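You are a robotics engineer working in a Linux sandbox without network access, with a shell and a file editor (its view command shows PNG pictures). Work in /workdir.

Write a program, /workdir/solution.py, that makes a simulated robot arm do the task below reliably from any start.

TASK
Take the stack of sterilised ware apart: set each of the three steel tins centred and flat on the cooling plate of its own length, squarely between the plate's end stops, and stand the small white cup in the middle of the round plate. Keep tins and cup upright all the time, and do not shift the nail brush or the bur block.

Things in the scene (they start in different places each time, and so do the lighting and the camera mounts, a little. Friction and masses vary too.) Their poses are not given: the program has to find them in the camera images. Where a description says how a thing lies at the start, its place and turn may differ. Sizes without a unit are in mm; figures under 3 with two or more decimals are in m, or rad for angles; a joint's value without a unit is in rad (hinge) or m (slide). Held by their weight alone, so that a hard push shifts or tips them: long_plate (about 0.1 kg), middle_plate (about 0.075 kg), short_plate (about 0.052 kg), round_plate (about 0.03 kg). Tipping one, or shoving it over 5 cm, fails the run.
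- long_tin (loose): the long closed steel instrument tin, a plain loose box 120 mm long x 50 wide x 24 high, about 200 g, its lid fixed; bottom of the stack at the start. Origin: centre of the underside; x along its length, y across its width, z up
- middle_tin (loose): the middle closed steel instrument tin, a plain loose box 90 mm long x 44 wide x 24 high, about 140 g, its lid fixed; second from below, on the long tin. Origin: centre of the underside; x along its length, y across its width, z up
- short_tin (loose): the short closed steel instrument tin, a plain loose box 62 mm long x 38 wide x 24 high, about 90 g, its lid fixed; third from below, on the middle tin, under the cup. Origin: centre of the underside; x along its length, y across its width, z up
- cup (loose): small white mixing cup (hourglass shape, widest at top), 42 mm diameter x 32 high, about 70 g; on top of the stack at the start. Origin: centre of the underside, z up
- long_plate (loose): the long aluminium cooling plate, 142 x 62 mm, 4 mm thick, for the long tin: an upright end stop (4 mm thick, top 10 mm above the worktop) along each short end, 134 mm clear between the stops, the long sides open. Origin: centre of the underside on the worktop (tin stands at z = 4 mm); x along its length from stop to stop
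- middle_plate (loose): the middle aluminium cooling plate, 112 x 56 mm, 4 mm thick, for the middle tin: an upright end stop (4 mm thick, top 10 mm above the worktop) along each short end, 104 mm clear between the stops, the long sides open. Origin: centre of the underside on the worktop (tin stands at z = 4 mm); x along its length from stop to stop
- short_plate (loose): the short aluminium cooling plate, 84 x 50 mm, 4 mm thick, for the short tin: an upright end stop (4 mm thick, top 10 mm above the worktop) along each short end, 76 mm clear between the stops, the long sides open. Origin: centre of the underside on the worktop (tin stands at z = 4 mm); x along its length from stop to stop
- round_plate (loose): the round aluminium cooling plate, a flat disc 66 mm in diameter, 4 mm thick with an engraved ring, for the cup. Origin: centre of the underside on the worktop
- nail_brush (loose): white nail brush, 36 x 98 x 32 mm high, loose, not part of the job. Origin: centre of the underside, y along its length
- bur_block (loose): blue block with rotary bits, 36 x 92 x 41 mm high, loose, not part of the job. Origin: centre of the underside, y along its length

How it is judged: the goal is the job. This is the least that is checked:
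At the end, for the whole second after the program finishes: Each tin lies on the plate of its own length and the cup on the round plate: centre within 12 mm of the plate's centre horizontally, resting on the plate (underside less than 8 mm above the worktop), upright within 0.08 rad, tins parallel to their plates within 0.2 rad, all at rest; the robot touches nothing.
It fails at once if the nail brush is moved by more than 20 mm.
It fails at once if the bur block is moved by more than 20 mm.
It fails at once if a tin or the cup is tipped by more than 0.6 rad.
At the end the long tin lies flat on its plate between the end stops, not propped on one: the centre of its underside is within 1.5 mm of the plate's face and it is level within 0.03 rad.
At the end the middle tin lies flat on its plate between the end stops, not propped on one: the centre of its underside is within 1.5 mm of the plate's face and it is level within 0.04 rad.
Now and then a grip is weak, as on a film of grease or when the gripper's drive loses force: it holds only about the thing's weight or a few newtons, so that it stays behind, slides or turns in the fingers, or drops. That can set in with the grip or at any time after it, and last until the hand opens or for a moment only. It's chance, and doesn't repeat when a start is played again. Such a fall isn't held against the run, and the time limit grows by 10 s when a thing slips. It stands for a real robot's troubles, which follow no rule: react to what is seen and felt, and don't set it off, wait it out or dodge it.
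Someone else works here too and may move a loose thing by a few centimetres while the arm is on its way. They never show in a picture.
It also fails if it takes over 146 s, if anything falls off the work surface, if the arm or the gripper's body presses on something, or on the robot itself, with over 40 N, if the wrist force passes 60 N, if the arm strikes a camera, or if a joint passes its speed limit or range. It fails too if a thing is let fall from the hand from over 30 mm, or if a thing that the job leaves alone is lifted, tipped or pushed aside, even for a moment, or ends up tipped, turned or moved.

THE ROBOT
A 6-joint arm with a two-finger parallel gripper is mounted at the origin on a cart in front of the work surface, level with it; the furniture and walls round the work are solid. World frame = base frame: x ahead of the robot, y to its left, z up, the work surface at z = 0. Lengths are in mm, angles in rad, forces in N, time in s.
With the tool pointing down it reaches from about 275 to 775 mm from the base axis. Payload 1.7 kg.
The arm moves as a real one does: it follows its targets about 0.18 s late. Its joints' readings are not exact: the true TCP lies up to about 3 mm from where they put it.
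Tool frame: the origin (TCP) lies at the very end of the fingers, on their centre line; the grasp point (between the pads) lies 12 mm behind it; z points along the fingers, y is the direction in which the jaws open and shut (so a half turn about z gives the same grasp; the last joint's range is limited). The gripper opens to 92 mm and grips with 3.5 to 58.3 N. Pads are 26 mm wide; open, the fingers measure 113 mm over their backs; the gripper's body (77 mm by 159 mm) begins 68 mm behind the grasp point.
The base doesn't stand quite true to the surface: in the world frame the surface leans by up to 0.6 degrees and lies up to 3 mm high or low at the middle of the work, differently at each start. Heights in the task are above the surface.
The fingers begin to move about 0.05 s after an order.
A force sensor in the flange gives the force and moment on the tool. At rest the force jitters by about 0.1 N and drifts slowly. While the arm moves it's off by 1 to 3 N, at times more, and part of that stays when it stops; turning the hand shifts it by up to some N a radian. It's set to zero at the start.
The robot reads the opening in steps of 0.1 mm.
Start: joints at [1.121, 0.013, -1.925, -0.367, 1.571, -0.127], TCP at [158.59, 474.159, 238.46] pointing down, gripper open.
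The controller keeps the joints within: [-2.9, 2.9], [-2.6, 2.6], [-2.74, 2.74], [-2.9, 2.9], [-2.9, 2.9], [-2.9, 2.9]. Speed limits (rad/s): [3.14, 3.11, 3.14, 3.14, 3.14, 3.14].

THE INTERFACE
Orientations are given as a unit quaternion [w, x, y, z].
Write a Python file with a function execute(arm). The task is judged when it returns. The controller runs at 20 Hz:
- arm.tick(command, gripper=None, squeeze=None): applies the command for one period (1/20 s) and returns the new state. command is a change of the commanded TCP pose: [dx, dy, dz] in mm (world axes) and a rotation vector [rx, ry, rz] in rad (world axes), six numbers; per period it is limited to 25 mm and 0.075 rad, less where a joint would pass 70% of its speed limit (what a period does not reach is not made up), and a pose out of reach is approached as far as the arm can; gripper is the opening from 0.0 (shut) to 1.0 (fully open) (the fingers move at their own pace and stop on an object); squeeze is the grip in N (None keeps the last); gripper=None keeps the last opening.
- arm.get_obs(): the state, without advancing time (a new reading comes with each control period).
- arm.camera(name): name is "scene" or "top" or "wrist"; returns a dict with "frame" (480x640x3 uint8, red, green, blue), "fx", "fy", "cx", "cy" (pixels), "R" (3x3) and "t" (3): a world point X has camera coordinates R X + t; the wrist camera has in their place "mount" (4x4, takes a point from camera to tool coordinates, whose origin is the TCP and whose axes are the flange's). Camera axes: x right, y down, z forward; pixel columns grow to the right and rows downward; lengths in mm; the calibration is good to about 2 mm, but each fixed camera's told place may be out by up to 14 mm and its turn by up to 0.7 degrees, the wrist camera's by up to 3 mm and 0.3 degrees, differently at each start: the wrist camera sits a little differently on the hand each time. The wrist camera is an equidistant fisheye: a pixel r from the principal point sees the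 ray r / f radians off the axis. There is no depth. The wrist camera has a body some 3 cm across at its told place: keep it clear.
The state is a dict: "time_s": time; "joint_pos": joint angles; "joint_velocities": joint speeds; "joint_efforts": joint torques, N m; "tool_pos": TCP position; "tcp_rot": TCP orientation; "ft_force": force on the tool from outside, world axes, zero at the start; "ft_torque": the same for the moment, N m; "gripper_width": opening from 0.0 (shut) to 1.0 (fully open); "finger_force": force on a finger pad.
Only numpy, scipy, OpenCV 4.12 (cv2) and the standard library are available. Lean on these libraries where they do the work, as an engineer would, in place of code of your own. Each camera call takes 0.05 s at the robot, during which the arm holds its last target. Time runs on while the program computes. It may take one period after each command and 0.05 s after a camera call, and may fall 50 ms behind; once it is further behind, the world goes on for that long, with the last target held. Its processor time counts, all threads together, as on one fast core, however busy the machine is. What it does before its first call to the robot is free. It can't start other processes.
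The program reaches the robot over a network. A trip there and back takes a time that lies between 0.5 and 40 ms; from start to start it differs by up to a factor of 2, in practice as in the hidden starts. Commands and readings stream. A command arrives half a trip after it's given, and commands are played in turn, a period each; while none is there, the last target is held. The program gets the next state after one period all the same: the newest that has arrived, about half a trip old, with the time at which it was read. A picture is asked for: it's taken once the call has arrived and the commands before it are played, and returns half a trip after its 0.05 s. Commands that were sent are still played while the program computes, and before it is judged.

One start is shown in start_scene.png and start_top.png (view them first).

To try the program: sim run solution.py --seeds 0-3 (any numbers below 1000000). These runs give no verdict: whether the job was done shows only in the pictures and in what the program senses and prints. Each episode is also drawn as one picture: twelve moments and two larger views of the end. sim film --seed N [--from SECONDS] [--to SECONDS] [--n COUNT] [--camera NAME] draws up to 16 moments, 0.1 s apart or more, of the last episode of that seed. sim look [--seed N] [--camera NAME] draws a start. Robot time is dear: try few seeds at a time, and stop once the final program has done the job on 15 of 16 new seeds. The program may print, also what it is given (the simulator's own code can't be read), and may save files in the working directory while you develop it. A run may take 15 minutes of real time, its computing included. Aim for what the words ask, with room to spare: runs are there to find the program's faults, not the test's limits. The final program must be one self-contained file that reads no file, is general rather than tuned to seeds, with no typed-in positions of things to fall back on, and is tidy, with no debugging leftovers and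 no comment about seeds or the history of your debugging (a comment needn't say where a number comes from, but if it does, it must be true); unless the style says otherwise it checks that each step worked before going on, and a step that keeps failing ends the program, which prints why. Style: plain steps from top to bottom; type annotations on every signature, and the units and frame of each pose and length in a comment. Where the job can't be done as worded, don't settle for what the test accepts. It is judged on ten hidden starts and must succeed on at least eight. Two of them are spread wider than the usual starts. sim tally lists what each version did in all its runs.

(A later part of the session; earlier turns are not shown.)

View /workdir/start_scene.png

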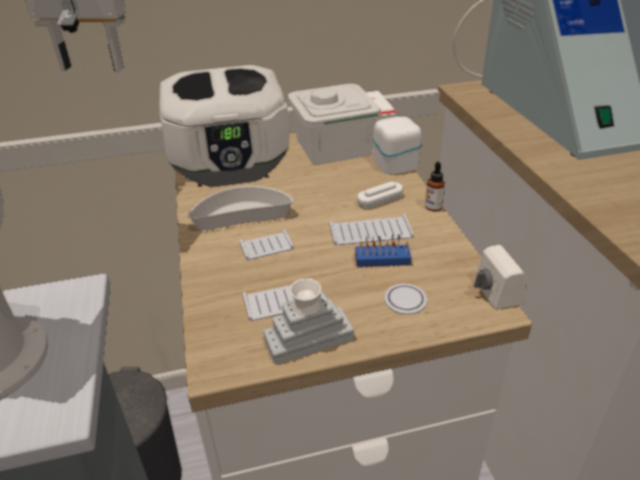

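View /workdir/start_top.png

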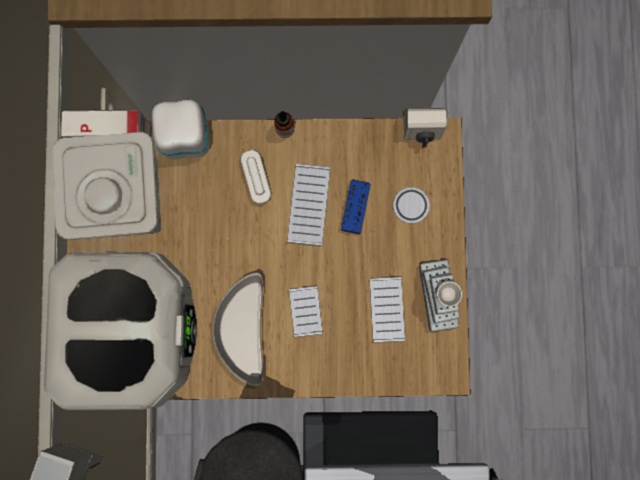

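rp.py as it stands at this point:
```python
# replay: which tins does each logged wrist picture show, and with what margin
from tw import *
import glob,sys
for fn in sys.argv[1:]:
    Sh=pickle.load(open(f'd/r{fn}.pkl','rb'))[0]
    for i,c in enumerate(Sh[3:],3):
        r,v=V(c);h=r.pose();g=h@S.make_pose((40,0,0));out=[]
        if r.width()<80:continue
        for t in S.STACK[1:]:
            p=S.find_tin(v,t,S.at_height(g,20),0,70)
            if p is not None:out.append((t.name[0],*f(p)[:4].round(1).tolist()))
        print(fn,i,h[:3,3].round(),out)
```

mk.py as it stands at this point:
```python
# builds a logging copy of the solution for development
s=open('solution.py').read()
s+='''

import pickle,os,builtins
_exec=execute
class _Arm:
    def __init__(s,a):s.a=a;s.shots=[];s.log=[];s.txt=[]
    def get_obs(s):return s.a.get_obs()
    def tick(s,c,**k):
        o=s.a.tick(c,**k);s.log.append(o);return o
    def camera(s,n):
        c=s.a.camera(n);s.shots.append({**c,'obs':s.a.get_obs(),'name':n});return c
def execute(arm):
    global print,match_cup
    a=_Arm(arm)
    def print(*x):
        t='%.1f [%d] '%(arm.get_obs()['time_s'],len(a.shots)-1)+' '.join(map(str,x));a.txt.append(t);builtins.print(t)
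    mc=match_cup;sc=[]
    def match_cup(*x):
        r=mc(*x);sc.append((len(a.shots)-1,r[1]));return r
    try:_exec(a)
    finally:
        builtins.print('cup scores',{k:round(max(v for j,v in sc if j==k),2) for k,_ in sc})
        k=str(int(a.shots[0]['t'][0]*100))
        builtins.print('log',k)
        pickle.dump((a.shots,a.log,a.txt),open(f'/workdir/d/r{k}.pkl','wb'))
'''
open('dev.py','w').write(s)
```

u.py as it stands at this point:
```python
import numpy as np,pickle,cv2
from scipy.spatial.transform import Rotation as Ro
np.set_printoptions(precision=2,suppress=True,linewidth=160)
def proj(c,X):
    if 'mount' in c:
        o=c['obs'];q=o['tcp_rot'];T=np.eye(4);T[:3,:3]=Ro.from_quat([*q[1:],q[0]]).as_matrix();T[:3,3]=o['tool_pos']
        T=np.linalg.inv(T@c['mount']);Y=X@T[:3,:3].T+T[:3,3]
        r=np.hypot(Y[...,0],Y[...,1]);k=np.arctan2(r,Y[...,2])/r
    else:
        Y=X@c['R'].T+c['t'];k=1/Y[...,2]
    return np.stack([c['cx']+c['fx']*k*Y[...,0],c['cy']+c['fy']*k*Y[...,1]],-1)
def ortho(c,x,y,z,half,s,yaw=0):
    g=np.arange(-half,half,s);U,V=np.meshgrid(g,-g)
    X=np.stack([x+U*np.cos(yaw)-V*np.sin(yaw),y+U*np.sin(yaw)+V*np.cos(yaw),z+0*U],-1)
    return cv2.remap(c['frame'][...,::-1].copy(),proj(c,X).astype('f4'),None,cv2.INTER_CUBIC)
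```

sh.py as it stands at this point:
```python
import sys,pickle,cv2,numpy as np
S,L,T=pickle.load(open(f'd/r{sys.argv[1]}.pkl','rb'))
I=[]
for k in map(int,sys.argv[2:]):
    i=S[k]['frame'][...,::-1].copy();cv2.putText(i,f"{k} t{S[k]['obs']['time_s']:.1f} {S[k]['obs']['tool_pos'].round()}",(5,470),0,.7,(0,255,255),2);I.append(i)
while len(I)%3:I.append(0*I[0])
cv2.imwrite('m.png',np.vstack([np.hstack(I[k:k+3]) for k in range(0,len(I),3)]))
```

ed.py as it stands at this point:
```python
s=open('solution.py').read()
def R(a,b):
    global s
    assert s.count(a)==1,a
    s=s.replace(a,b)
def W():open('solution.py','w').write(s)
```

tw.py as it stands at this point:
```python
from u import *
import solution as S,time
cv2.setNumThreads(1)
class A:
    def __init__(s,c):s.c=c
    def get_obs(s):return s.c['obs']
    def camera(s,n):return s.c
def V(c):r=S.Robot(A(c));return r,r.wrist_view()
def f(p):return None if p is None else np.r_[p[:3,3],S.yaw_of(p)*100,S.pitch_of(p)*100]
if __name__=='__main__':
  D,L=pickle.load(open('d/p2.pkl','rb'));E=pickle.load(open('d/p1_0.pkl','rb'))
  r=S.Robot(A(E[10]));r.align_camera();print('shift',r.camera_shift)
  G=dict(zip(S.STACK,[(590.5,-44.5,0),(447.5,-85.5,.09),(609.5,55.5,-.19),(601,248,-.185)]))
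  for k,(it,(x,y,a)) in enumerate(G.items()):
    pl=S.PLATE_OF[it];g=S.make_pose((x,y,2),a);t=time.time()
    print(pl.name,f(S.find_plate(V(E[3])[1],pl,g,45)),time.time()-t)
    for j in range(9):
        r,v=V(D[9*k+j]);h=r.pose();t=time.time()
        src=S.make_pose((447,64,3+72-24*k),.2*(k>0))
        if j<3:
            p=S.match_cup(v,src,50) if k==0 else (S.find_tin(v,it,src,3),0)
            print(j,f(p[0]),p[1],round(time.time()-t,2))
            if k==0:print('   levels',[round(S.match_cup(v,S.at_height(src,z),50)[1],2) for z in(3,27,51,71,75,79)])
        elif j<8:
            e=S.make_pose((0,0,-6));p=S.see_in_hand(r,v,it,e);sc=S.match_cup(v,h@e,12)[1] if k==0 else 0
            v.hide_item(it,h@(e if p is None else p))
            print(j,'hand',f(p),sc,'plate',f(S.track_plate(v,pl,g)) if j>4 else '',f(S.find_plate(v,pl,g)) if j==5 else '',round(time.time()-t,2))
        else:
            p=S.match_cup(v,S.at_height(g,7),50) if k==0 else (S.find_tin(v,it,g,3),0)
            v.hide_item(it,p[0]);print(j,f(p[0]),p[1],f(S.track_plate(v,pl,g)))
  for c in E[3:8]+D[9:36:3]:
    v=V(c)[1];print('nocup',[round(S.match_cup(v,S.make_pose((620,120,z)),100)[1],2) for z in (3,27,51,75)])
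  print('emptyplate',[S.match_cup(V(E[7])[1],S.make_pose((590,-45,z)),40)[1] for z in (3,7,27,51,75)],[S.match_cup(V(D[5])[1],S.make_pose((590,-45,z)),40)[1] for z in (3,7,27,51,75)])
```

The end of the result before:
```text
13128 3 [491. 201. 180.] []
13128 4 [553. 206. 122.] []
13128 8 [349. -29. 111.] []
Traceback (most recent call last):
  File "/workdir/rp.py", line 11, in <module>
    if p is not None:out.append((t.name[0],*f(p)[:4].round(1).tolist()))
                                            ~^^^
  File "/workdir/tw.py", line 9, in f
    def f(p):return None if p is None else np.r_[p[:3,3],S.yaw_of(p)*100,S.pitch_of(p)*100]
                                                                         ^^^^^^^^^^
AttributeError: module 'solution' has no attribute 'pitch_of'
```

```bash
cd /workdir; sed -i 's/,S.pitch_of(p)\*100//' tw.py; OMP_NUM_THREADS=1 python3 rp.py 13128 14513; python3 mk.py; sim run dev.py --seeds 3,5,117,292
```

```text
13128 3 [491. 201. 180.] []
13128 4 [553. 206. 122.] []
13128 8 [349. -29. 111.] []
13128 9 [491. 201. 147.] [('s', 553.4, 205.4, 47.3, -261.9)]
13128 10 [550. 211.  89.] [('s', 553.8, 205.6, 46.8, 52.2)]
13128 14 [627. 109. 103.] [('s', 698.3, 121.7, 4.5, 302.4)]
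13128 15 [627.  69. 138.] [('s', 698.3, 122.0, 4.5, -11.7)]
13128 16 [492. 201. 123.] [('m', 554.5, 207.6, 23.0, -274.6), ('l', 559.3, 211.4, -15.5, -272.5)]
13128 17 [554. 210.  64.] [('m', 554.9, 207.2, 22.6, -275.0), ('l', 558.8, 210.0, 6.9, -270.6)]
13128 18 [484. 200. 122.] [('m', 554.5, 207.6, 23.6, -274.6)]
13128 19 [555. 209.  66.] [('m', 555.0, 207.3, 22.8, -275.0), ('l', 558.8, 210.0, 6.9, -270.9)]
13128 20 [485. 198. 123.] [('m', 554.5, 207.6, 23.2, -274.6)]
13128 21 [554. 210.  65.] [('m', 555.0, 207.3, 22.9, -275.0), ('l', 558.9, 210.0, 7.0, -270.7)]
13128 22 [485. 199. 122.] [('m', 554.5, 207.6, 23.0, -274.6)]
13128 23 [554. 210.  65.] [('m', 555.0, 207.3, 22.8, -275.0), ('l', 558.9, 210.0, 6.9, -270.6)]
13128 24 [485. 199. 122.] [('m', 554.5, 207.6, 23.0, -274.7), ('l', 560.1, 211.7, -16.9, -272.4)]
13128 25 [555. 210.  65.] [('m', 555.0, 207.3, 22.9, -275.0), ('l', 558.8, 210.0, 6.9, -270.8)]
13128 26 [485. 200. 122.] [('m', 554.5, 207.6, 23.0, -274.6)]
13128 27 [554. 210.  65.] [('m', 555.0, 207.3, 23.0, -275.0), ('l', 558.8, 210.0, 7.0, -270.7)]
13128 28 [485. 199. 122.] [('m', 554.5, 207.6, 23.2, 39.5)]
14513 3 [559.  72. 181.] [('m', 627.6, 80.6, 24.2, 283.1), ('l', 627.2, 82.1, 0.4, -30.8)]
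14513 4 [631.  80. 123.] []
14513 8 [525. 240. 112.] []
14513 9 [559.  73. 148.] [('s', 628.3, 79.9, 48.9, 290.8), ('m', 627.7, 80.4, 23.9, 282.9), ('l', 627.1, 82.0, 0.7, -30.8)]
14513 10 [629.  81.  92.] [('s', 628.2, 79.3, 48.9, -23.4), ('m', 625.8, 77.2, 17.8, -24.5), ('l', 624.6, 76.4, -13.3, -22.3)]
14513 14 [378.  10. 104.] [('s', 446.9, 17.3, 5.5, -11.9)]
14513 15 [448.  20.  67.] [('s', 447.1, 17.0, 6.0, -11.7)]
14513 19 [378.   9. 104.] [('s', 447.2, 18.6, 5.5, 302.3)]
14513 20 [559.  72. 125.] [('m', 627.7, 80.6, 24.7, -31.0), ('l', 627.2, 82.2, 0.5, 283.3)]
14513 21 [627.  84.  67.] [('m', 627.3, 79.6, 24.7, -31.1), ('l', 626.3, 79.6, 0.1, -28.0)]
14513 25 [546. 177. 104.] [('m', 616.5, 187.9, 4.4, -313.0), ('l', 627.6, 82.1, 0.2, -30.6)]
14513 26 [559.  73. 101.] [('l', 627.0, 81.9, 0.3, 283.3)]
14513 27 [627.  85.  60.] [('l', 626.7, 81.3, 0.6, -30.9)]
14513 31 [413. -83. 104.] [('l', 483.8, -75.1, 5.2, -15.3)]
14513 32 [546. 179. 104.] [('m', 616.8, 187.9, 4.5, -313.0)]
14513 33 [617. 190.  60.] [('m', 617.0, 187.3, 4.7, -312.9)]
14513 36 [547. 179. 104.] [('m', 617.7, 188.9, 4.2, -312.4)]
14513 37 [618. 192.  60.] [('m', 618.1, 188.2, 4.6, -312.5)]
14513 41 [546. 176. 104.] [('m', 616.7, 185.3, 4.7, -313.2)]
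14513 42 [377.  12. 105.] [('s', 447.1, 18.5, 5.0, -11.8), ('l', 484.3, -75.1, 4.9, -15.2)]
14513 43 [524. 240. 109.] [('m', 617.2, 185.8, 4.7, -313.0)]
seed 3: ran (68.07 s, 4.56 s of it while the program computed)
  peaks (forces smoothed over 0.04 s; joint_speed as a share of its limit): {'wrist_N': 7.41, 'joint_speed': 0.28}; upsets: ['round_plate was moved 25 mm at 8.8 s']
  printed:
    21.1 [8] cup: [0.6 0.9] 1.1 mm and 0.000 rad from its seat
    34.6 [14] short tin: [1.3 0.5] 1.4 mm and 0.003 rad from its seat
    47.2 [20] middle tin: [1.2 0.3] 1.2 mm and 0.002 rad from its seat
    60.9 [26] long tin: [1.5 0.4] 1.6 mm and 0.004 rad from its seat
    62.5 [27] middle tin: [1.1 0.3] 1.1 mm and 0.003 rad from its seat
    64.2 [28] short tin: [1.3 0.5] 1.4 mm and 0.006 rad from its seat
    66.7 [29] cup: [0.7 1. ] 1.2 mm and 0.000 rad from its seat
    66.7 [29] All four things are on their plates.
    cup scores {3: 0.89, 4: 0.75, 5: 0.48, 6: 0.45, 7: 0.53, 8: 0.87, 29: 0.86}
    log 13128
seed 5: ran (66.34 s, 4.42 s of it while the program computed)
  peaks (forces smoothed over 0.04 s; joint_speed as a share of its limit): {'wrist_N': 6.67, 'joint_speed': 0.36}
  printed:
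    19.9 [8] cup: [1.5 0.2] 1.5 mm and 0.000 rad from its seat
    33.6 [14] short tin: [ 0.6 -0.5] 0.8 mm and 0.002 rad from its seat
    46.0 [20] middle tin: [0.8 1. ] 1.3 mm and 0.002 rad from its seat
    59.6 [26] long tin: [ 1.5 -0. ] 1.5 mm and 0.002 rad from its seat
    61.8 [27] middle tin: [0.8 1. ] 1.3 mm and 0.001 rad from its seat
    62.9 [28] short tin: [ 0.6 -0.5] 0.7 mm and 0.004 rad from its seat
    65.0 [29] cup: [1.8 0.3] 1.8 mm and 0.000 rad from its seat
    65.0 [29] All four things are on their plates.
    cup scores {3: 0.78, 4: 0.85, 5: 0.6, 6: 0.63, 7: 0.65, 8: 0.94, 29: 0.95}
    log 14143
seed 117: ran (80.8 s, 4.74 s of it while the program computed)
  peaks (forces smoothed over 0.04 s; joint_speed as a share of its limit): {'wrist_N': 22.03, 'joint_speed': 0.35}; upsets: ['round_plate was moved 29 mm at 7.2 s']
  printed:
    14.5 [6] cup: it slid in the fingers
    22.3 [11] round plate: it is not where it was seen
    32.2 [14] cup: [1.  0.4] 1.0 mm and 0.000 rad from its seat
    45.4 [20] short tin: [ 1.4 -0. ] 1.4 mm and 0.005 rad from its seat
    59.7 [26] middle tin: [ 0.9 -1.4] 1.6 mm and 0.003 rad from its seat
    73.3 [32] long tin: [1.6 0.4] 1.6 mm and 0.005 rad from its seat
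    74.8 [33] middle tin: [ 0.9 -1.4] 1.7 mm and 0.003 rad from its seat
    77.2 [34] short tin: [ 1.4 -0. ] 1.4 mm and 0.005 rad from its seat
    79.5 [35] cup: [0.9 0.2] 0.9 mm and 0.000 rad from its seat
    79.5 [35] All four things are on their plates.
    cup scores {3: 0.81, 4: 0.81, 5: 0.61, 6: 0.24, 7: 0.88, 8: 0.82, 9: 0.59, 10: 0.57, 11: 0.58, 13: 0.57, 14: 0.94, 35: 0.91}
    log 14304
seed 292: ran (71.41 s, 4.83 s of it while the program computed)
  peaks (forces smoothed over 0.04 s; joint_speed as a share of its limit): {'wrist_N': 7.28, 'joint_speed': 0.28}; upsets: ['round_plate was moved 25 mm at 13.0 s']
  printed:
    14.2 [7] round plate: it is not where it was seen
    23.7 [10] cup: [1.2 0.8] 1.4 mm and 0.000 rad from its seat
    37.7 [16] short tin: [ 1.  -0.1] 1.0 mm and 0.001 rad from its seat
    51.0 [22] middle tin: [ 0.9 -0.5] 1.0 mm and 0.001 rad from its seat
    64.3 [28] long tin: [ 0.4 -3.3] 3.4 mm and 0.004 rad from its seat
    66.0 [29] middle tin: [ 0.9 -0.5] 1.0 mm and 0.001 rad from its seat
    68.1 [30] short tin: [ 1. -0.] 1.0 mm and 0.001 rad from its seat
    70.0 [31] cup: [0.9 0.7] 1.1 mm and 0.000 rad from its seat
    70.0 [31] All four things are on their plates.
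    cup scores {3: 0.9, 4: 0.85, 5: 0.69, 6: 0.67, 7: 0.69, 9: 0.65, 10: 0.92, 31: 0.93}
    log 12152
seed 3 drawn, picture: /workdir/pics/film_18_3.png
seed 5 drawn, picture: /workdir/pics/film_18_5.png
seed 117 drawn, picture: /workdir/pics/film_18_117.png
seed 292 drawn, picture: /workdir/pics/film_18_292.png
4 run
```

```bash
cd /workdir; cat > pk.py <<'E'
from u import *
import sys
S,L,T=pickle.load(open(f'd/r{sys.argv[1]}.pkl','rb'))
F=np.array([o['ft_force'] for o in L]);n=np.linalg.norm(F-np.median(F,0),axis=1);k=n.argmax()
a,b=(float(sys.argv[2]),float(sys.argv[3])) if len(sys.argv)>2 else (L[k]['time_s']-.5,L[k]['time_s']+.8)
for o in L:
    if a<o['time_s']<b:print(round(o['time_s'],2),o['tool_pos'],round(o['gripper_width']*92,1),round(o['finger_force'],1),o['ft_force'],o['ft_torque'])
E
python3 pk.py 14304; python3 pk.py 14304 12 14.5; python3 sh.py 14304 5 6 7 ; cp m.png m1.png; python3 sh.py 12152 24 25 26 27 28 18;python3 pk.py 12152 54.3 56.5; python3 -c "
import cv2,numpy as np
cv2.imwrite('m.png',np.vstack([cv2.imread(f) for f in ('m1.png','m.png')]))"
```

View /workdir/m.png

```text
12.32 [574.83 -13.78  96.29] 39.6 30.0 [-4.63 -1.41 -1.09] [ 0.02 -0.13 -0.03]
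12.37 [574.83 -13.78  96.29] 39.6 30.0 [-4.94 -1.12 -1.03] [ 0.01 -0.15 -0.02]
12.42 [574.83 -13.78  96.29] 39.6 30.0 [-4.83 -1.15 -1.1 ] [ 0.03 -0.15 -0.01]
12.47 [575.11 -13.82  96.5 ] 39.6 30.0 [-5.05 -1.19 -0.98] [ 0.02 -0.14 -0.01]
12.52 [576.01 -13.94  96.61] 39.6 30.0 [-4.58 -1.19 -0.46] [ 0.02 -0.16 -0.02]
12.57 [576.75 -14.04  95.6 ] 39.6 30.0 [-4.66 -1.68  0.1 ] [ 0.01 -0.15 -0.02]
12.62 [576.96 -14.07  93.41] 39.6 30.0 [-4.99 -1.18  0.67] [ 0.01 -0.15 -0.01]
12.67 [577.01 -14.07  90.97] 39.6 30.0 [-8.26 -0.43 17.96] [ 0.3   0.68 -0.01]
12.72 [578.65 -14.29  90.97] 39.6 30.0 [-8.72  0.03 19.78] [ 0.19  0.57 -0.01]
12.77 [579.06 -14.34  90.95] 39.6 30.0 [-9.86 -0.43 21.99] [ 0.25  0.69 -0.02]
12.82 [578.97 -14.34  90.98] 39.6 30.0 [-6.02 -1.12 16.6 ] [ 0.05 -0.03 -0.01]
12.87 [578.69 -14.32  91.06] 39.6 30.0 [-3.53 -0.71  7.48] [-0.04 -0.44 -0.02]
12.92 [578.51 -14.3   91.07] 39.6 30.0 [-4.28 -1.15  3.73] [-0.04 -0.33 -0.03]
12.97 [578.45 -14.29  91.06] 39.6 30.0 [-4.51 -0.79  2.9 ] [-0.03 -0.3  -0.02]
13.02 [578.36 -14.28  91.07] 39.6 30.0 [-4.52 -0.84  2.89] [-0.04 -0.27 -0.03]
13.07 [578.12 -14.24  91.06] 39.6 30.0 [-4.46 -0.81  1.22] [ 0.01 -0.25 -0.01]
13.12 [577.84 -14.2   91.07] 39.6 30.0 [-4.93 -0.67  0.59] [-0.01 -0.2  -0.03]
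13.17 [577.62 -14.17  91.11] 39.6 30.0 [-4.85 -0.63 -0.05] [ 0.01 -0.17 -0.02]
13.22 [577.53 -14.16  91.25] 39.6 30.0 [-4.81 -0.72 -0.53] [-0.   -0.16 -0.03]
13.27 [577.64 -14.21  91.55] 39.6 30.0 [-4.74 -1.25 -0.45] [-0.   -0.14 -0.02]
13.32 [577.88 -14.26  91.97] 39.6 30.0 [-5.07 -1.09 -0.48] [ 0.02 -0.16 -0.03]
13.37 [578.15 -14.19  92.38] 39.6 30.0 [-4.46 -1.53 -0.38] [ 0.01 -0.14 -0.03]
13.42 [578.32 -14.07  92.59] 39.6 30.0 [-4.94 -1.12 -0.39] [ 0.01 -0.16 -0.01]
13.47 [578.37 -13.99  92.63] 39.6 30.0 [-5.28 -1.07 -0.48] [ 0.02 -0.15 -0.02]
13.52 [578.36 -13.96  92.63] 39.6 30.0 [-5.03 -1.22 -0.38] [ 0.01 -0.15 -0.02]
12.02 [574.64 -13.75  95.8 ] 39.6 30.0 [-5.09 -1.38 -1.24] [ 0.01 -0.16 -0.02]
12.07 [574.7  -13.77  95.97] 39.6 30.0 [-4.79 -1.34 -1.17] [ 0.02 -0.15 -0.02]
12.12 [574.75 -13.77  96.12] 39.6 30.0 [-4.62 -1.19 -1.18] [ 0.02 -0.15 -0.02]
12.17 [574.8  -13.78  96.23] 39.6 30.0 [-4.75 -1.04 -1.25] [ 0.01 -0.13 -0.01]
12.22 [574.82 -13.78  96.28] 39.6 30.0 [-4.71 -1.05 -1.03] [ 0.02 -0.14 -0.02]
12.27 [574.82 -13.78  96.29] 39.6 30.0 [-4.54 -1.23 -1.1 ] [ 0.02 -0.14 -0.01]
12.32 [574.83 -13.78  96.29] 39.6 30.0 [-4.63 -1.41 -1.09] [ 0.02 -0.13 -0.03]
12.37 [574.83 -13.78  96.29] 39.6 30.0 [-4.94 -1.12 -1.03] [ 0.01 -0.15 -0.02]
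12.42 [574.83 -13.78  96.29] 39.6 30.0 [-4.83 -1.15 -1.1 ] [ 0.03 -0.15 -0.01]
12.47 [575.11 -13.82  96.5 ] 39.6 30.0 [-5.05 -1.19 -0.98] [ 0.02 -0.14 -0.01]
12.52 [576.01 -13.94  96.61] 39.6 30.0 [-4.58 -1.19 -0.46] [ 0.02 -0.16 -0.02]
12.57 [576.75 -14.04  95.6 ] 39.6 30.0 [-4.66 -1.68  0.1 ] [ 0.01 -0.15 -0.02]
12.62 [576.96 -14.07  93.41] 39.6 30.0 [-4.99 -1.18  0.67] [ 0.01 -0.15 -0.01]
12.67 [577.01 -14.07  90.97] 39.6 30.0 [-8.26 -0.43 17.96] [ 0.3   0.68 -0.01]
12.72 [578.65 -14.29  90.97] 39.6 30.0 [-8.72  0.03 19.78] [ 0.19  0.57 -0.01]
12.77 [579.06 -14.34  90.95] 39.6 30.0 [-9.86 -0.43 21.99] [ 0.25  0.69 -0.02]
12.82 [578.97 -14.34  90.98] 39.6 30.0 [-6.02 -1.12 16.6 ] [ 0.05 -0.03 -0.01]
12.87 [578.69 -14.32  91.06] 39.6 30.0 [-3.53 -0.71  7.48] [-0.04 -0.44 -0.02]
12.92 [578.51 -14.3   91.07] 39.6 30.0 [-4.28 -1.15  3.73] [-0.04 -0.33 -0.03]
12.97 [578.45 -14.29  91.06] 39.6 30.0 [-4.51 -0.79  2.9 ] [-0.03 -0.3  -0.02]
13.02 [578.36 -14.28  91.07] 39.6 30.0 [-4.52 -0.84  2.89] [-0.04 -0.27 -0.03]
13.07 [578.12 -14.24  91.06] 39.6 30.0 [-4.46 -0.81  1.22] [ 0.01 -0.25 -0.01]
13.12 [577.84 -14.2   91.07] 39.6 30.0 [-4.93 -0.67  0.59] [-0.01 -0.2  -0.03]
13.17 [577.62 -14.17  91.11] 39.6 30.0 [-4.85 -0.63 -0.05] [ 0.01 -0.17 -0.02]
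13.22 [577.53 -14.16  91.25] 39.6 30.0 [-4.81 -0.72 -0.53] [-0.   -0.16 -0.03]
13.27 [577.64 -14.21  91.55] 39.6 30.0 [-4.74 -1.25 -0.45] [-0.   -0.14 -0.02]
13.32 [577.88 -14.26  91.97] 39.6 30.0 [-5.07 -1.09 -0.48] [ 0.02 -0.16 -0.03]
13.37 [578.15 -14.19  92.38] 39.6 30.0 [-4.46 -1.53 -0.38] [ 0.01 -0.14 -0.03]
13.42 [578.32 -14.07  92.59] 39.6 30.0 [-4.94 -1.12 -0.39] [ 0.01 -0.16 -0.01]
13.47 [578.37 -13.99  92.63] 39.6 30.0 [-5.28 -1.07 -0.48] [ 0.02 -0.15 -0.02]
13.52 [578.36 -13.96  92.63] 39.6 30.0 [-5.03 -1.22 -0.38] [ 0.01 -0.15 -0.02]
13.57 [578.36 -13.95  92.62] 39.6 30.0 [-5.09 -0.84 -0.51] [ 0.01 -0.17 -0.02]
13.62 [578.41 -13.96  92.66] 39.6 30.0 [-5.05 -1.1  -0.76] [ 0.01 -0.15 -0.  ]
13.67 [578.78 -14.    93.  ] 39.6 30.0 [-5.36 -1.29 -0.32] [ 0.02 -0.14 -0.01]
13.72 [579.24 -14.07  93.4 ] 39.6 30.0 [-4.63 -1.43 -1.14] [ 0.   -0.15 -0.03]
13.77 [579.54 -14.11  93.42] 39.6 30.0 [-4.92 -1.14 -0.56] [ 0.02 -0.15 -0.02]
13.82 [579.65 -14.12  92.92] 39.6 30.0 [-5.51 -0.65 -0.67] [ 0.03 -0.13 -0.02]
13.87 [579.66 -14.13  92.13] 39.6 30.0 [-5.29 -1.09 -0.42] [ 0.01 -0.15 -0.02]
13.92 [579.66 -14.12  91.29] 39.6 30.0 [-4.63 -0.87 -1.  ] [ 0.   -0.13 -0.02]
13.97 [580.06 -14.17  91.04] 39.6 30.0 [-6.38 -0.94  6.65] [ 0.1   0.19 -0.01]
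14.02 [580.46 -14.23  91.03] 39.6 30.0 [-7.01 -0.63  8.76] [ 0.1   0.27 -0.01]
14.07 [580.59 -14.25  91.03] 39.6 30.0 [-7.18 -0.64  8.63] [ 0.09  0.26 -0.01]
14.12 [580.6  -14.24  91.04] 39.6 30.0 [-7.4  -0.86  9.01] [ 0.1   0.26 -0.03]
14.17 [580.56 -14.25  91.02] 39.6 30.0 [-6.26 -1.12 10.62] [ 0.03  0.1  -0.01]
14.22 [580.49 -14.24  91.04] 39.6 30.0 [-4.69 -1.35  7.85] [-0.05 -0.3  -0.02]
14.27 [579.91 -14.16  90.52] 44.0 0.0 [-5.31  0.06  0.05] [-0.01 -0.12 -0.02]
14.32 [579.25 -14.07  89.93] 52.5 0.0 [-4.6  -0.51  0.15] [ 0.01 -0.15 -0.03]
14.37 [579.05 -14.04  89.76] 56.1 0.0 [-4.64 -0.84 -0.57] [ 0.01 -0.13 -0.01]
14.42 [578.98 -14.03  89.89] 57.4 0.0 [-4.49 -0.88 -0.08] [ 0.02 -0.12 -0.02]
14.47 [579.   -14.04  90.25] 57.7 0.0 [-4.59 -0.85 -0.28] [ 0.   -0.13 -0.02]
54.33 [595.8  346.99  57.93] 65.9 0.0 [-0.5   0.04  0.91] [-0.13 -0.02 -0.01]
54.38 [595.48 346.88  56.52] 65.9 0.0 [-0.82 -0.4   1.14] [-0.13 -0.01 -0.  ]
54.43 [595.51 346.91  54.8 ] 65.9 0.0 [-0.09  0.1   1.21] [-0.12 -0.01 -0.01]
54.48 [595.75 347.    52.59] 65.9 0.0 [-0.25 -0.42  0.31] [-0.12 -0.02 -0.02]
54.53 [595.82 347.03  49.59] 65.9 0.0 [-0.16 -0.15  0.59] [-0.13 -0.03 -0.02]
54.58 [595.78 347.02  45.93] 65.9 0.0 [-0.34 -0.03  0.31] [-0.14 -0.02  0.  ]
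54.63 [595.72 347.    41.86] 65.9 0.0 [ 1.73 -0.69  0.93] [-0.12 -0.01 -0.  ]
54.68 [595.68 346.98  37.6 ] 65.9 0.0 [1.69 0.2  0.09] [-0.13 -0.03 -0.02]
54.73 [595.65 346.96  33.3 ] 65.9 0.0 [-0.77  0.19  0.22] [-0.14 -0.03 -0.  ]
54.78 [595.61 346.95  29.11] 65.9 0.0 [0.03 0.63 0.29] [-0.12 -0.02 -0.02]
54.83 [595.58 346.93  25.2 ] 65.9 0.0 [-1.08 -0.77  0.41] [-0.13 -0.03 -0.01]
54.88 [595.55 346.92  21.71] 65.9 0.0 [-0.25  0.53  0.04] [-0.13 -0.01 -0.  ]
54.93 [595.53 346.92  18.77] 65.9 0.0 [-0.06  0.45  0.16] [-0.14 -0.02 -0.02]
54.98 [595.53 346.91  16.51] 65.9 0.0 [0.02 0.36 0.32] [-0.15 -0.03 -0.02]
55.03 [595.54 346.92  14.97] 65.9 0.0 [0.41 0.94 0.  ] [-0.14 -0.03 -0.02]
55.08 [595.62 346.95  14.18] 65.9 0.0 [ 0.5  -0.19  0.18] [-0.14 -0.03 -0.02]
55.13 [595.76 347.01  13.95] 65.9 0.0 [ 0.37  0.12 -0.07] [-0.14 -0.03 -0.02]
55.18 [595.95 347.08  14.05] 65.9 0.0 [0.2  0.12 0.07] [-0.13 -0.03 -0.01]
55.23 [596.1  347.14  14.21] 65.9 0.0 [ 0.06  0.41 -0.06] [-0.14 -0.04 -0.01]
55.28 [596.17 347.17  14.3 ] 61.7 0.0 [0.52 0.97 0.12] [-0.13 -0.03 -0.03]
55.33 [596.15 347.41  14.43] 51.4 0.3 [-0.18  1.83  0.53] [-0.   -0.   -0.02]
55.38 [596.19 347.37  14.4 ] 50.4 29.6 [-0.29  0.27  1.11] [-0.03  0.09  0.01]
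55.43 [596.22 347.38  14.4 ] 50.4 29.7 [-0.51 -0.04  1.66] [-0.1   0.15  0.02]
55.48 [596.22 347.39  14.39] 50.4 29.7 [-0.77 -0.25  2.25] [-0.08  0.16  0.02]
55.59 [596.28 347.41  14.38] 50.4 29.7 [-0.84 -0.4   3.13] [-0.09  0.2   0.03]
55.64 [596.28 347.41  14.39] 50.4 29.7 [-0.76 -0.16  2.83] [-0.09  0.2   0.03]
55.69 [596.33 347.37  14.4 ] 50.4 29.6 [-0.41  1.07  1.98] [0.16 0.13 0.02]
55.74 [596.44 347.26  14.43] 50.4 29.5 [0.33 1.75 4.52] [ 0.47  0.02 -0.06]
55.79 [596.29 347.03  14.58] 50.4 29.5 [1.57 1.55 2.7 ] [ 0.4  -0.12 -0.07]
55.84 [595.43 346.09  14.97] 50.4 29.5 [ 0.93  1.07 -1.47] [-0.16 -0.13 -0.04]
55.89 [594.19 345.43  16.51] 50.4 29.5 [ 0.34 -0.45 -3.61] [-0.22 -0.02 -0.01]
55.94 [593.74 345.32  20.26] 50.4 29.5 [-0.73  0.17 -3.52] [-0.18 -0.03 -0.03]
55.99 [594.01 345.56  25.6 ] 50.4 29.5 [-0.07  0.79 -3.45] [-0.15 -0.04 -0.01]
56.04 [594.46 345.88  31.57] 50.4 29.5 [-0.52  0.77 -2.66] [-0.12 -0.03 -0.01]
56.09 [594.83 346.18  37.6 ] 50.4 29.5 [ 0.84  0.27 -1.44] [-0.09 -0.05 -0.02]
56.14 [595.05 346.42  43.42] 50.4 29.5 [-0.24  0.99 -1.87] [-0.09 -0.05 -0.01]
56.19 [595.19 346.63  48.9 ] 50.4 29.5 [ 0.82  0.63 -1.22] [-0.06 -0.04 -0.02]
56.24 [595.29 346.85  53.89] 50.4 29.5 [ 0.67 -0.55 -2.64] [-0.05 -0.04 -0.02]
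56.29 [595.39 347.06  58.24] 50.4 29.5 [-0.59 -0.53 -1.21] [-0.02 -0.01 -0.01]
56.34 [595.49 347.26  61.78] 50.4 29.5 [-0.59 -0.82 -2.1 ] [-0.01 -0.03 -0.01]
56.39 [595.62 347.38  64.42] 50.4 29.5 [-0.08  1.2  -1.97] [ 0.   -0.03 -0.  ]
56.44 [595.72 347.37  66.1 ] 50.4 29.5 [ 0.37  1.27 -2.09] [ 0.01 -0.04 -0.03]
56.49 [595.71 347.18  66.9 ] 50.4 29.5 [ 0.38  1.11 -2.42] [ 0.01 -0.03 -0.01]
```

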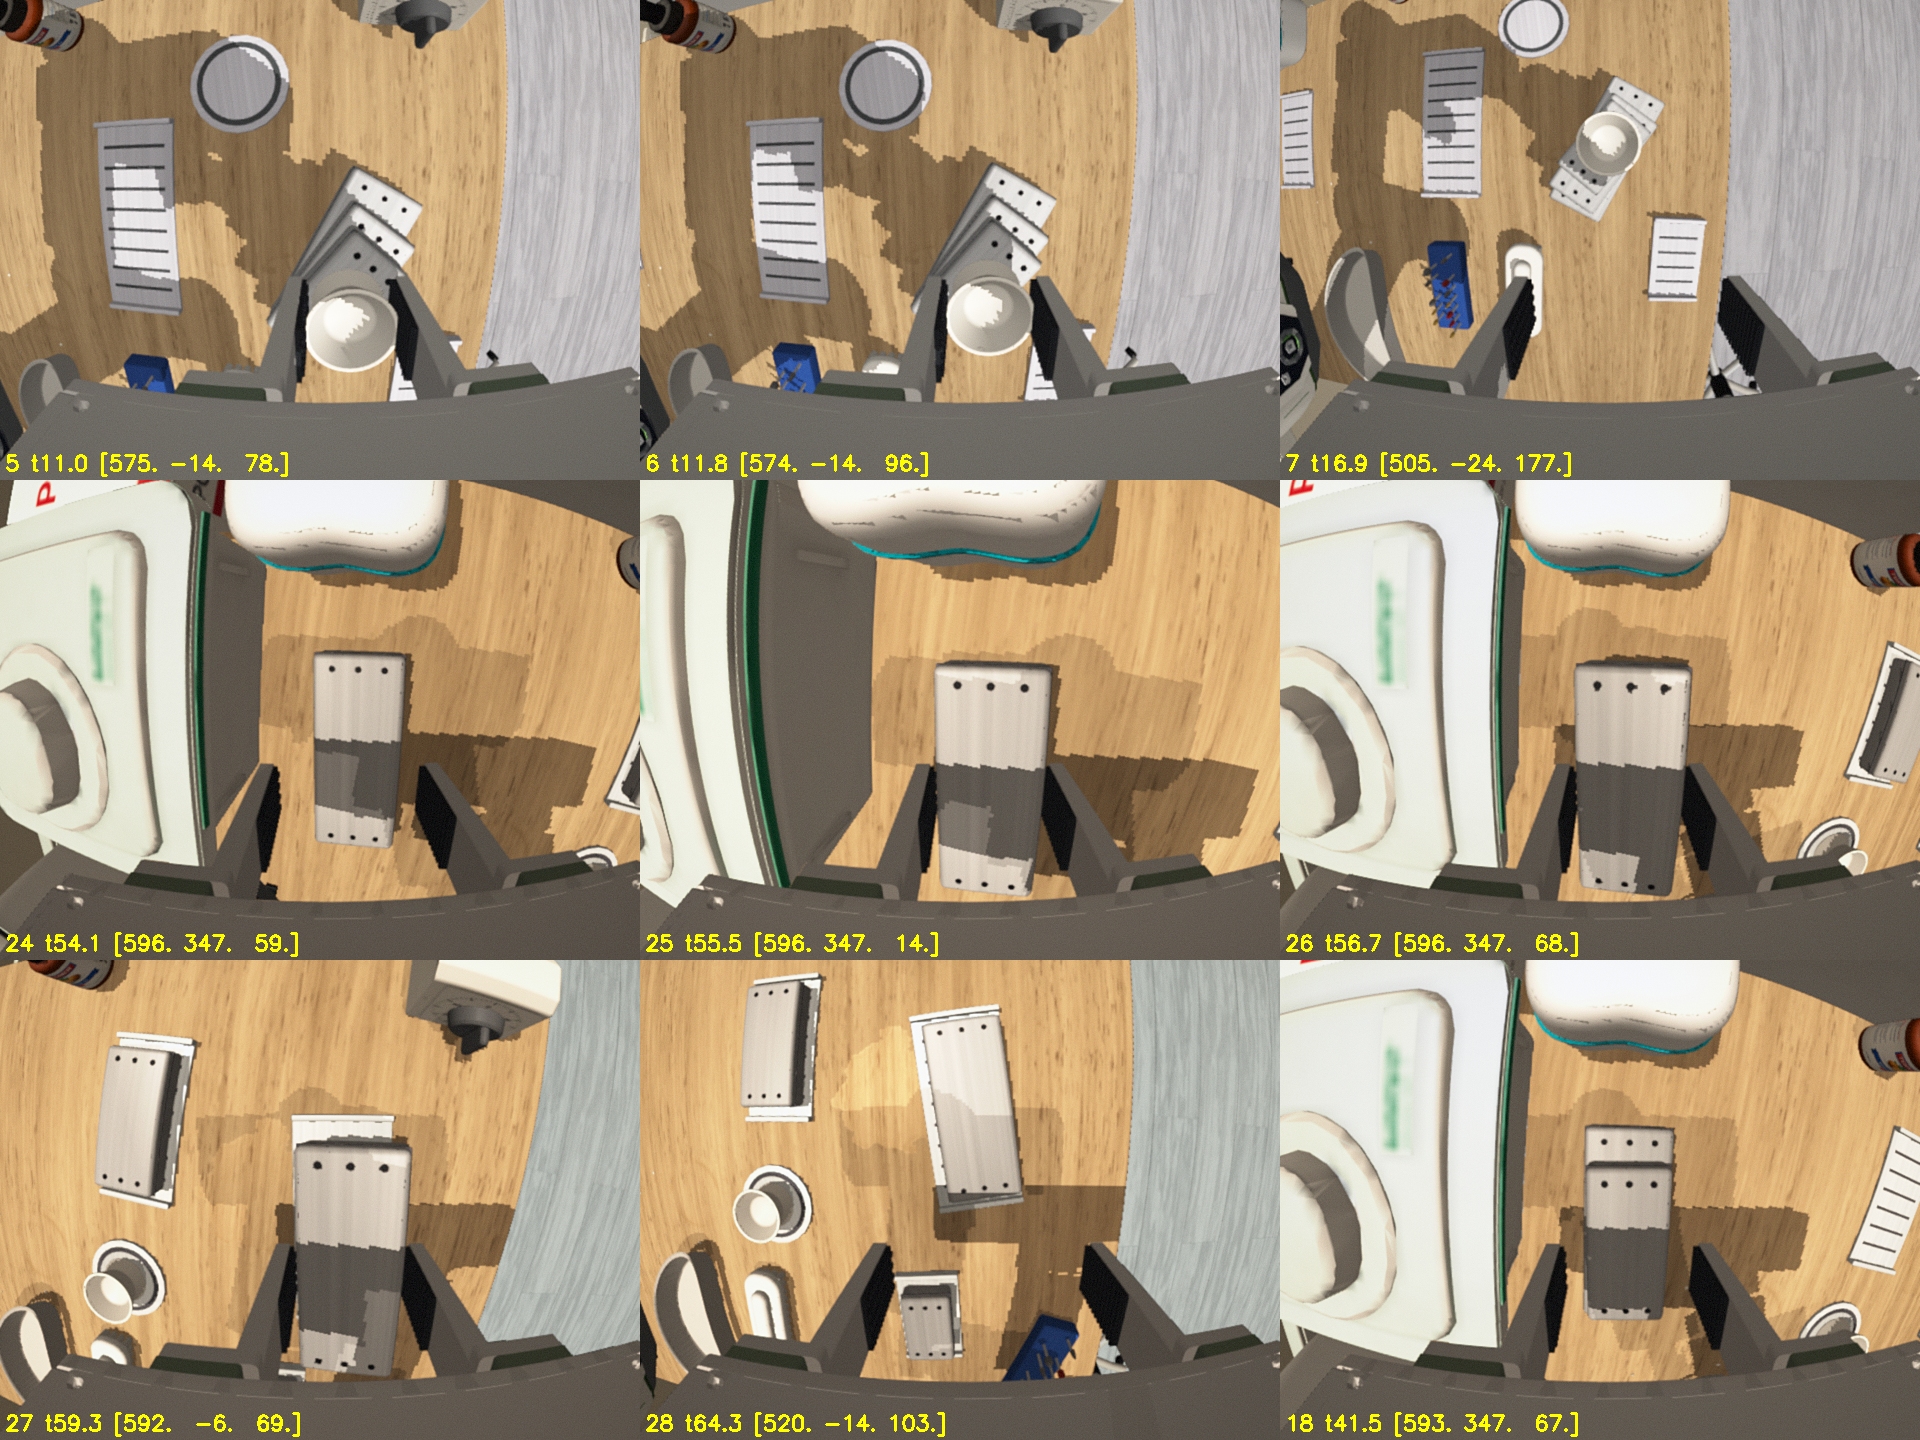

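```bash
cd /workdir; python3 - <<'E'
from ed import *
R('''"""Go straight down at speed mm/s, and slowly near the world height due; True once it touches."""''','''"""Go straight down at up to speed mm/s, ever slower towards the world height due; True on touch."""''')
R('''            pace = speed * min(1, count / 4) if self.target[2, 3] > due + 8 else TOUCH_SPEED
''','''            pace = np.clip(1.1 * (self.target[2, 3] - due), TOUCH_SPEED, speed) * min(1, count / 4)  # mm/s
''')
R("speed, felt_at = 45.0, np.inf","speed, felt_at = 50.0, np.inf")
W()
E
cat > fp.py <<'E'
from tw import *
import glob
for fn in sorted(glob.glob('d/r*.pkl')):
    Sh=pickle.load(open(fn,'rb'))[0]
    class B:
        i=0
        def get_obs(s):return Sh[max(s.i-1,0)]['obs']
        def camera(s,n):s.i+=1;return Sh[s.i-1]
    r=S.Robot(B());r.move=r.order_jaws=lambda *a:0
    sc=S.survey(r);g=sc.poses[S.PLATE_OF[S.CUP]];o=[]
    for i in (2,3,4,6,7,8):
        if i>6 and Sh[i]['obs']['gripper_width']>.9:break
        v=V(Sh[i])[1];eye=v.camera[:3,3]
        o.append([round(S.match_cup(v,S.make_pose(v.slide_to(g[:3,3],np.array(z+32.))-(0,0,32)),30)[1],2) for z in (2,26,48,72)])
    print(fn,np.max(o,0))
E
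OMP_NUM_THREADS=1 python3 fp.py; python3 mk.py; sim run dev.py --seeds 10-17 | grep -v drawn
```

```text
d/r10526.pkl [0.38 0.34 0.39 0.38]
d/r11268.pkl [0.26 0.27 0.37 0.46]
d/r12152.pkl [0.36 0.3  0.38 0.3 ]
d/r13128.pkl [0.3  0.3  0.4  0.38]
d/r14143.pkl [0.28 0.26 0.41 0.5 ]
d/r14304.pkl [0.36 0.34 0.33 0.52]
d/r14513.pkl [0.34 0.27 0.34 0.43]
d/r14620.pkl [0.29 0.34 0.33 0.46]
d/r14651.pkl [0.32 0.35 0.43 0.32]
d/r15037.pkl [0.28 0.28 0.42 0.44]
seed 10: ran (72.01 s, 4.36 s of it while the program computed)
  peaks (forces smoothed over 0.04 s; joint_speed as a share of its limit): {'wrist_N': 8.08, 'joint_speed': 0.45}
  printed:
    21.1 [8] cup: [ 1.  -0.4] 1.1 mm and 0.000 rad from its seat
    35.9 [14] short tin: [1.  0.5] 1.1 mm and 0.006 rad from its seat
    50.3 [20] middle tin: [1.2 0.7] 1.3 mm and 0.003 rad from its seat
    64.5 [26] long tin: [1.5 0.5] 1.5 mm and 0.004 rad from its seat
    66.5 [27] middle tin: [1.1 0.7] 1.3 mm and 0.004 rad from its seat
    68.4 [28] short tin: [1.1 0.5] 1.2 mm and 0.005 rad from its seat
    70.6 [29] cup: [ 0.8 -0.3] 0.9 mm and 0.000 rad from its seat
    70.6 [29] All four things are on their plates.
    cup scores {3: 0.93, 4: 0.77, 5: 0.57, 6: 0.55, 7: 0.58, 8: 0.95, 29: 0.95}
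    log 12994
seed 11: ran (73.53 s, 4.17 s of it while the program computed)
  peaks (forces smoothed over 0.04 s; joint_speed as a share of its limit): {'wrist_N': 7.32, 'joint_speed': 0.3}
  printed:
    21.4 [8] cup: [0.  0.8] 0.8 mm and 0.000 rad from its seat
    36.3 [14] short tin: [1.3 1.2] 1.8 mm and 0.001 rad from its seat
    50.3 [20] middle tin: [1.2 0.6] 1.4 mm and 0.002 rad from its seat
    65.0 [26] long tin: [ 1.1 -0.5] 1.2 mm and 0.002 rad from its seat
    67.3 [27] middle tin: [1.2 0.7] 1.4 mm and 0.001 rad from its seat
    69.6 [28] short tin: [1.3 1.3] 1.8 mm and 0.002 rad from its seat
    72.2 [29] cup: [0.1 0.7] 0.7 mm and 0.000 rad from its seat
    72.2 [29] All four things are on their plates.
    cup scores {3: 0.84, 4: 0.72, 5: 0.47, 6: 0.48, 7: 0.5, 8: 0.85, 29: 0.85}
    log 12795
seed 12: ran (73.01 s, 4.31 s of it while the program computed)
  peaks (forces smoothed over 0.04 s; joint_speed as a share of its limit): {'wrist_N': 8.61, 'joint_speed': 0.28}
  printed:
    22.2 [8] cup: [-0.7  0.8] 1.1 mm and 0.000 rad from its seat
    37.3 [14] short tin: [0.4 0.7] 0.8 mm and 0.004 rad from its seat
    51.9 [20] middle tin: [ 0.8 -0.2] 0.8 mm and 0.000 rad from its seat
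    66.1 [26] long tin: [ 0.7 -2.6] 2.7 mm and 0.001 rad from its seat
    67.8 [27] middle tin: [ 0.8 -0.2] 0.8 mm and 0.002 rad from its seat
    69.8 [28] short tin: [0.4 0.6] 0.8 mm and 0.002 rad from its seat
    71.6 [29] cup: [0.9 0.6] 1.1 mm and 0.000 rad from its seat
    71.6 [29] All four things are on their plates.
    cup scores {3: 0.93, 4: 0.81, 5: 0.69, 6: 0.67, 7: 0.68, 8: 0.9, 29: 0.91}
    log 12150
seed 13: ran (72.56 s, 4.43 s of it while the program computed)
  peaks (forces smoothed over 0.04 s; joint_speed as a share of its limit): {'wrist_N': 7.22, 'joint_speed': 0.32}; upsets: ['round_plate was moved 32 mm at 8.9 s']
  printed:
    13.8 [7] round plate: it is not where it was seen
    23.7 [10] cup: [ 0.9 -0.6] 1.1 mm and 0.000 rad from its seat
    37.7 [16] short tin: [1.4 1. ] 1.7 mm and 0.004 rad from its seat
    51.1 [22] middle tin: [ 1.2 -0.2] 1.2 mm and 0.002 rad from its seat
    65.3 [28] long tin: [ 1.9 -0.4] 2.0 mm and 0.003 rad from its seat
    66.8 [29] middle tin: [ 1.2 -0.2] 1.2 mm and 0.001 rad from its seat
    68.7 [30] short tin: [1.4 1.1] 1.8 mm and 0.005 rad from its seat
    71.2 [31] cup: [ 0.7 -0.6] 0.9 mm and 0.000 rad from its seat
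    71.2 [31] All four things are on their plates.
    cup scores {3: 0.89, 4: 0.79, 5: 0.51, 6: 0.44, 7: 0.55, 9: 0.54, 10: 0.85, 31: 0.88}
    log 15744
seed 14: ran (73.44 s, 4.35 s of it while the program computed)
  peaks (forces smoothed over 0.04 s; joint_speed as a share of its limit): {'wrist_N': 8.14, 'joint_speed': 0.36}
  printed:
    20.3 [8] cup: [ 0.2 -0.2] 0.3 mm and 0.000 rad from its seat
    33.8 [14] short tin: [1.6 1.3] 2.0 mm and 0.004 rad from its seat
    47.7 [20] middle tin: [1.4 0.2] 1.5 mm and 0.001 rad from its seat
    51.3 [22] long tin: it is not where it was seen
    65.7 [28] long tin: [1.6 0.1] 1.6 mm and 0.001 rad from its seat
    67.5 [29] middle tin: [1.4 0.2] 1.4 mm and 0.001 rad from its seat
    69.8 [30] short tin: [1.6 1.2] 2.0 mm and 0.004 rad from its seat
    72.1 [31] cup: [0.2 0. ] 0.2 mm and 0.000 rad from its seat
    72.1 [31] All four things are on their plates.
    cup scores {3: 0.89, 4: 0.86, 5: 0.55, 6: 0.56, 7: 0.57, 8: 0.93, 31: 0.94}
    log 15368
seed 15: ran (69.25 s, 4.3 s of it while the program computed)
  peaks (forces smoothed over 0.04 s; joint_speed as a share of its limit): {'wrist_N': 6.32, 'joint_speed': 0.26}
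  printed:
    20.5 [8] cup: [-1.3  0.7] 1.4 mm and 0.000 rad from its seat
    33.9 [14] short tin: [0.4 0.8] 0.9 mm and 0.011 rad from its seat
    47.9 [20] middle tin: [ 0.5 -1.3] 1.3 mm and 0.000 rad from its seat
    61.6 [26] long tin: [0.5 0.1] 0.5 mm and 0.000 rad from its seat
    63.8 [27] middle tin: [ 0.5 -1.2] 1.3 mm and 0.000 rad from its seat
    65.7 [28] short tin: [0.4 0.7] 0.8 mm and 0.012 rad from its seat
    67.9 [29] cup: [-1.2  0.7] 1.4 mm and 0.000 rad from its seat
    67.9 [29] All four things are on their plates.
    cup scores {3: 0.78, 4: 0.81, 5: 0.65, 6: 0.6, 7: 0.66, 8: 0.89, 29: 0.9}
    log 14563
seed 16: ran (76.46 s, 4.44 s of it while the program computed)
  peaks (forces smoothed over 0.04 s; joint_speed as a share of its limit): {'wrist_N': 8.02, 'joint_speed': 0.46}; upsets: ['round_plate was moved 20 mm at 7.0 s']
  printed:
    13.2 [7] round plate: it is not where it was seen
    24.7 [10] cup: [ 0.5 -0.7] 0.9 mm and 0.000 rad from its seat
    39.3 [16] short tin: [ 0.6 -0.2] 0.6 mm and 0.006 rad from its seat
    54.3 [22] middle tin: [0.6 0.4] 0.7 mm and 0.003 rad from its seat
    69.6 [28] long tin: [1.  0.4] 1.1 mm and 0.001 rad from its seat
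    71.3 [29] middle tin: [0.6 0.4] 0.7 mm and 0.001 rad from its seat
    73.2 [30] short tin: [ 0.6 -0.2] 0.6 mm and 0.008 rad from its seat
    75.1 [31] cup: [ 0.7 -0.7] 1.0 mm and 0.000 rad from its seat
    75.1 [31] All four things are on their plates.
    cup scores {3: 0.85, 4: 0.81, 5: 0.68, 6: 0.65, 7: 0.68, 9: 0.69, 10: 0.92, 31: 0.92}
    log 12802
seed 17: ran (71.06 s, 4.4 s of it while the program computed)
  peaks (forces smoothed over 0.04 s; joint_speed as a share of its limit): {'wrist_N': 7.37, 'joint_speed': 0.25}
  printed:
    21.9 [8] cup: [1.5 0. ] 1.5 mm and 0.000 rad from its seat
    35.3 [14] short tin: [ 1.4 -0.1] 1.4 mm and 0.001 rad from its seat
    49.7 [20] middle tin: [1.2 0.6] 1.3 mm and 0.001 rad from its seat
    64.8 [26] long tin: [1.  0.4] 1.0 mm and 0.001 rad from its seat
    66.0 [27] middle tin: [1.2 0.6] 1.3 mm and 0.003 rad from its seat
    68.0 [28] short tin: [ 1.4 -0. ] 1.4 mm and 0.000 rad from its seat
    69.7 [29] cup: [1.4 0. ] 1.4 mm and 0.000 rad from its seat
    69.7 [29] All four things are on their plates.
    cup scores {3: 0.91, 4: 0.87, 5: 0.54, 6: 0.55, 7: 0.55, 8: 0.94, 29: 0.94}
    log 15285
8 run
```

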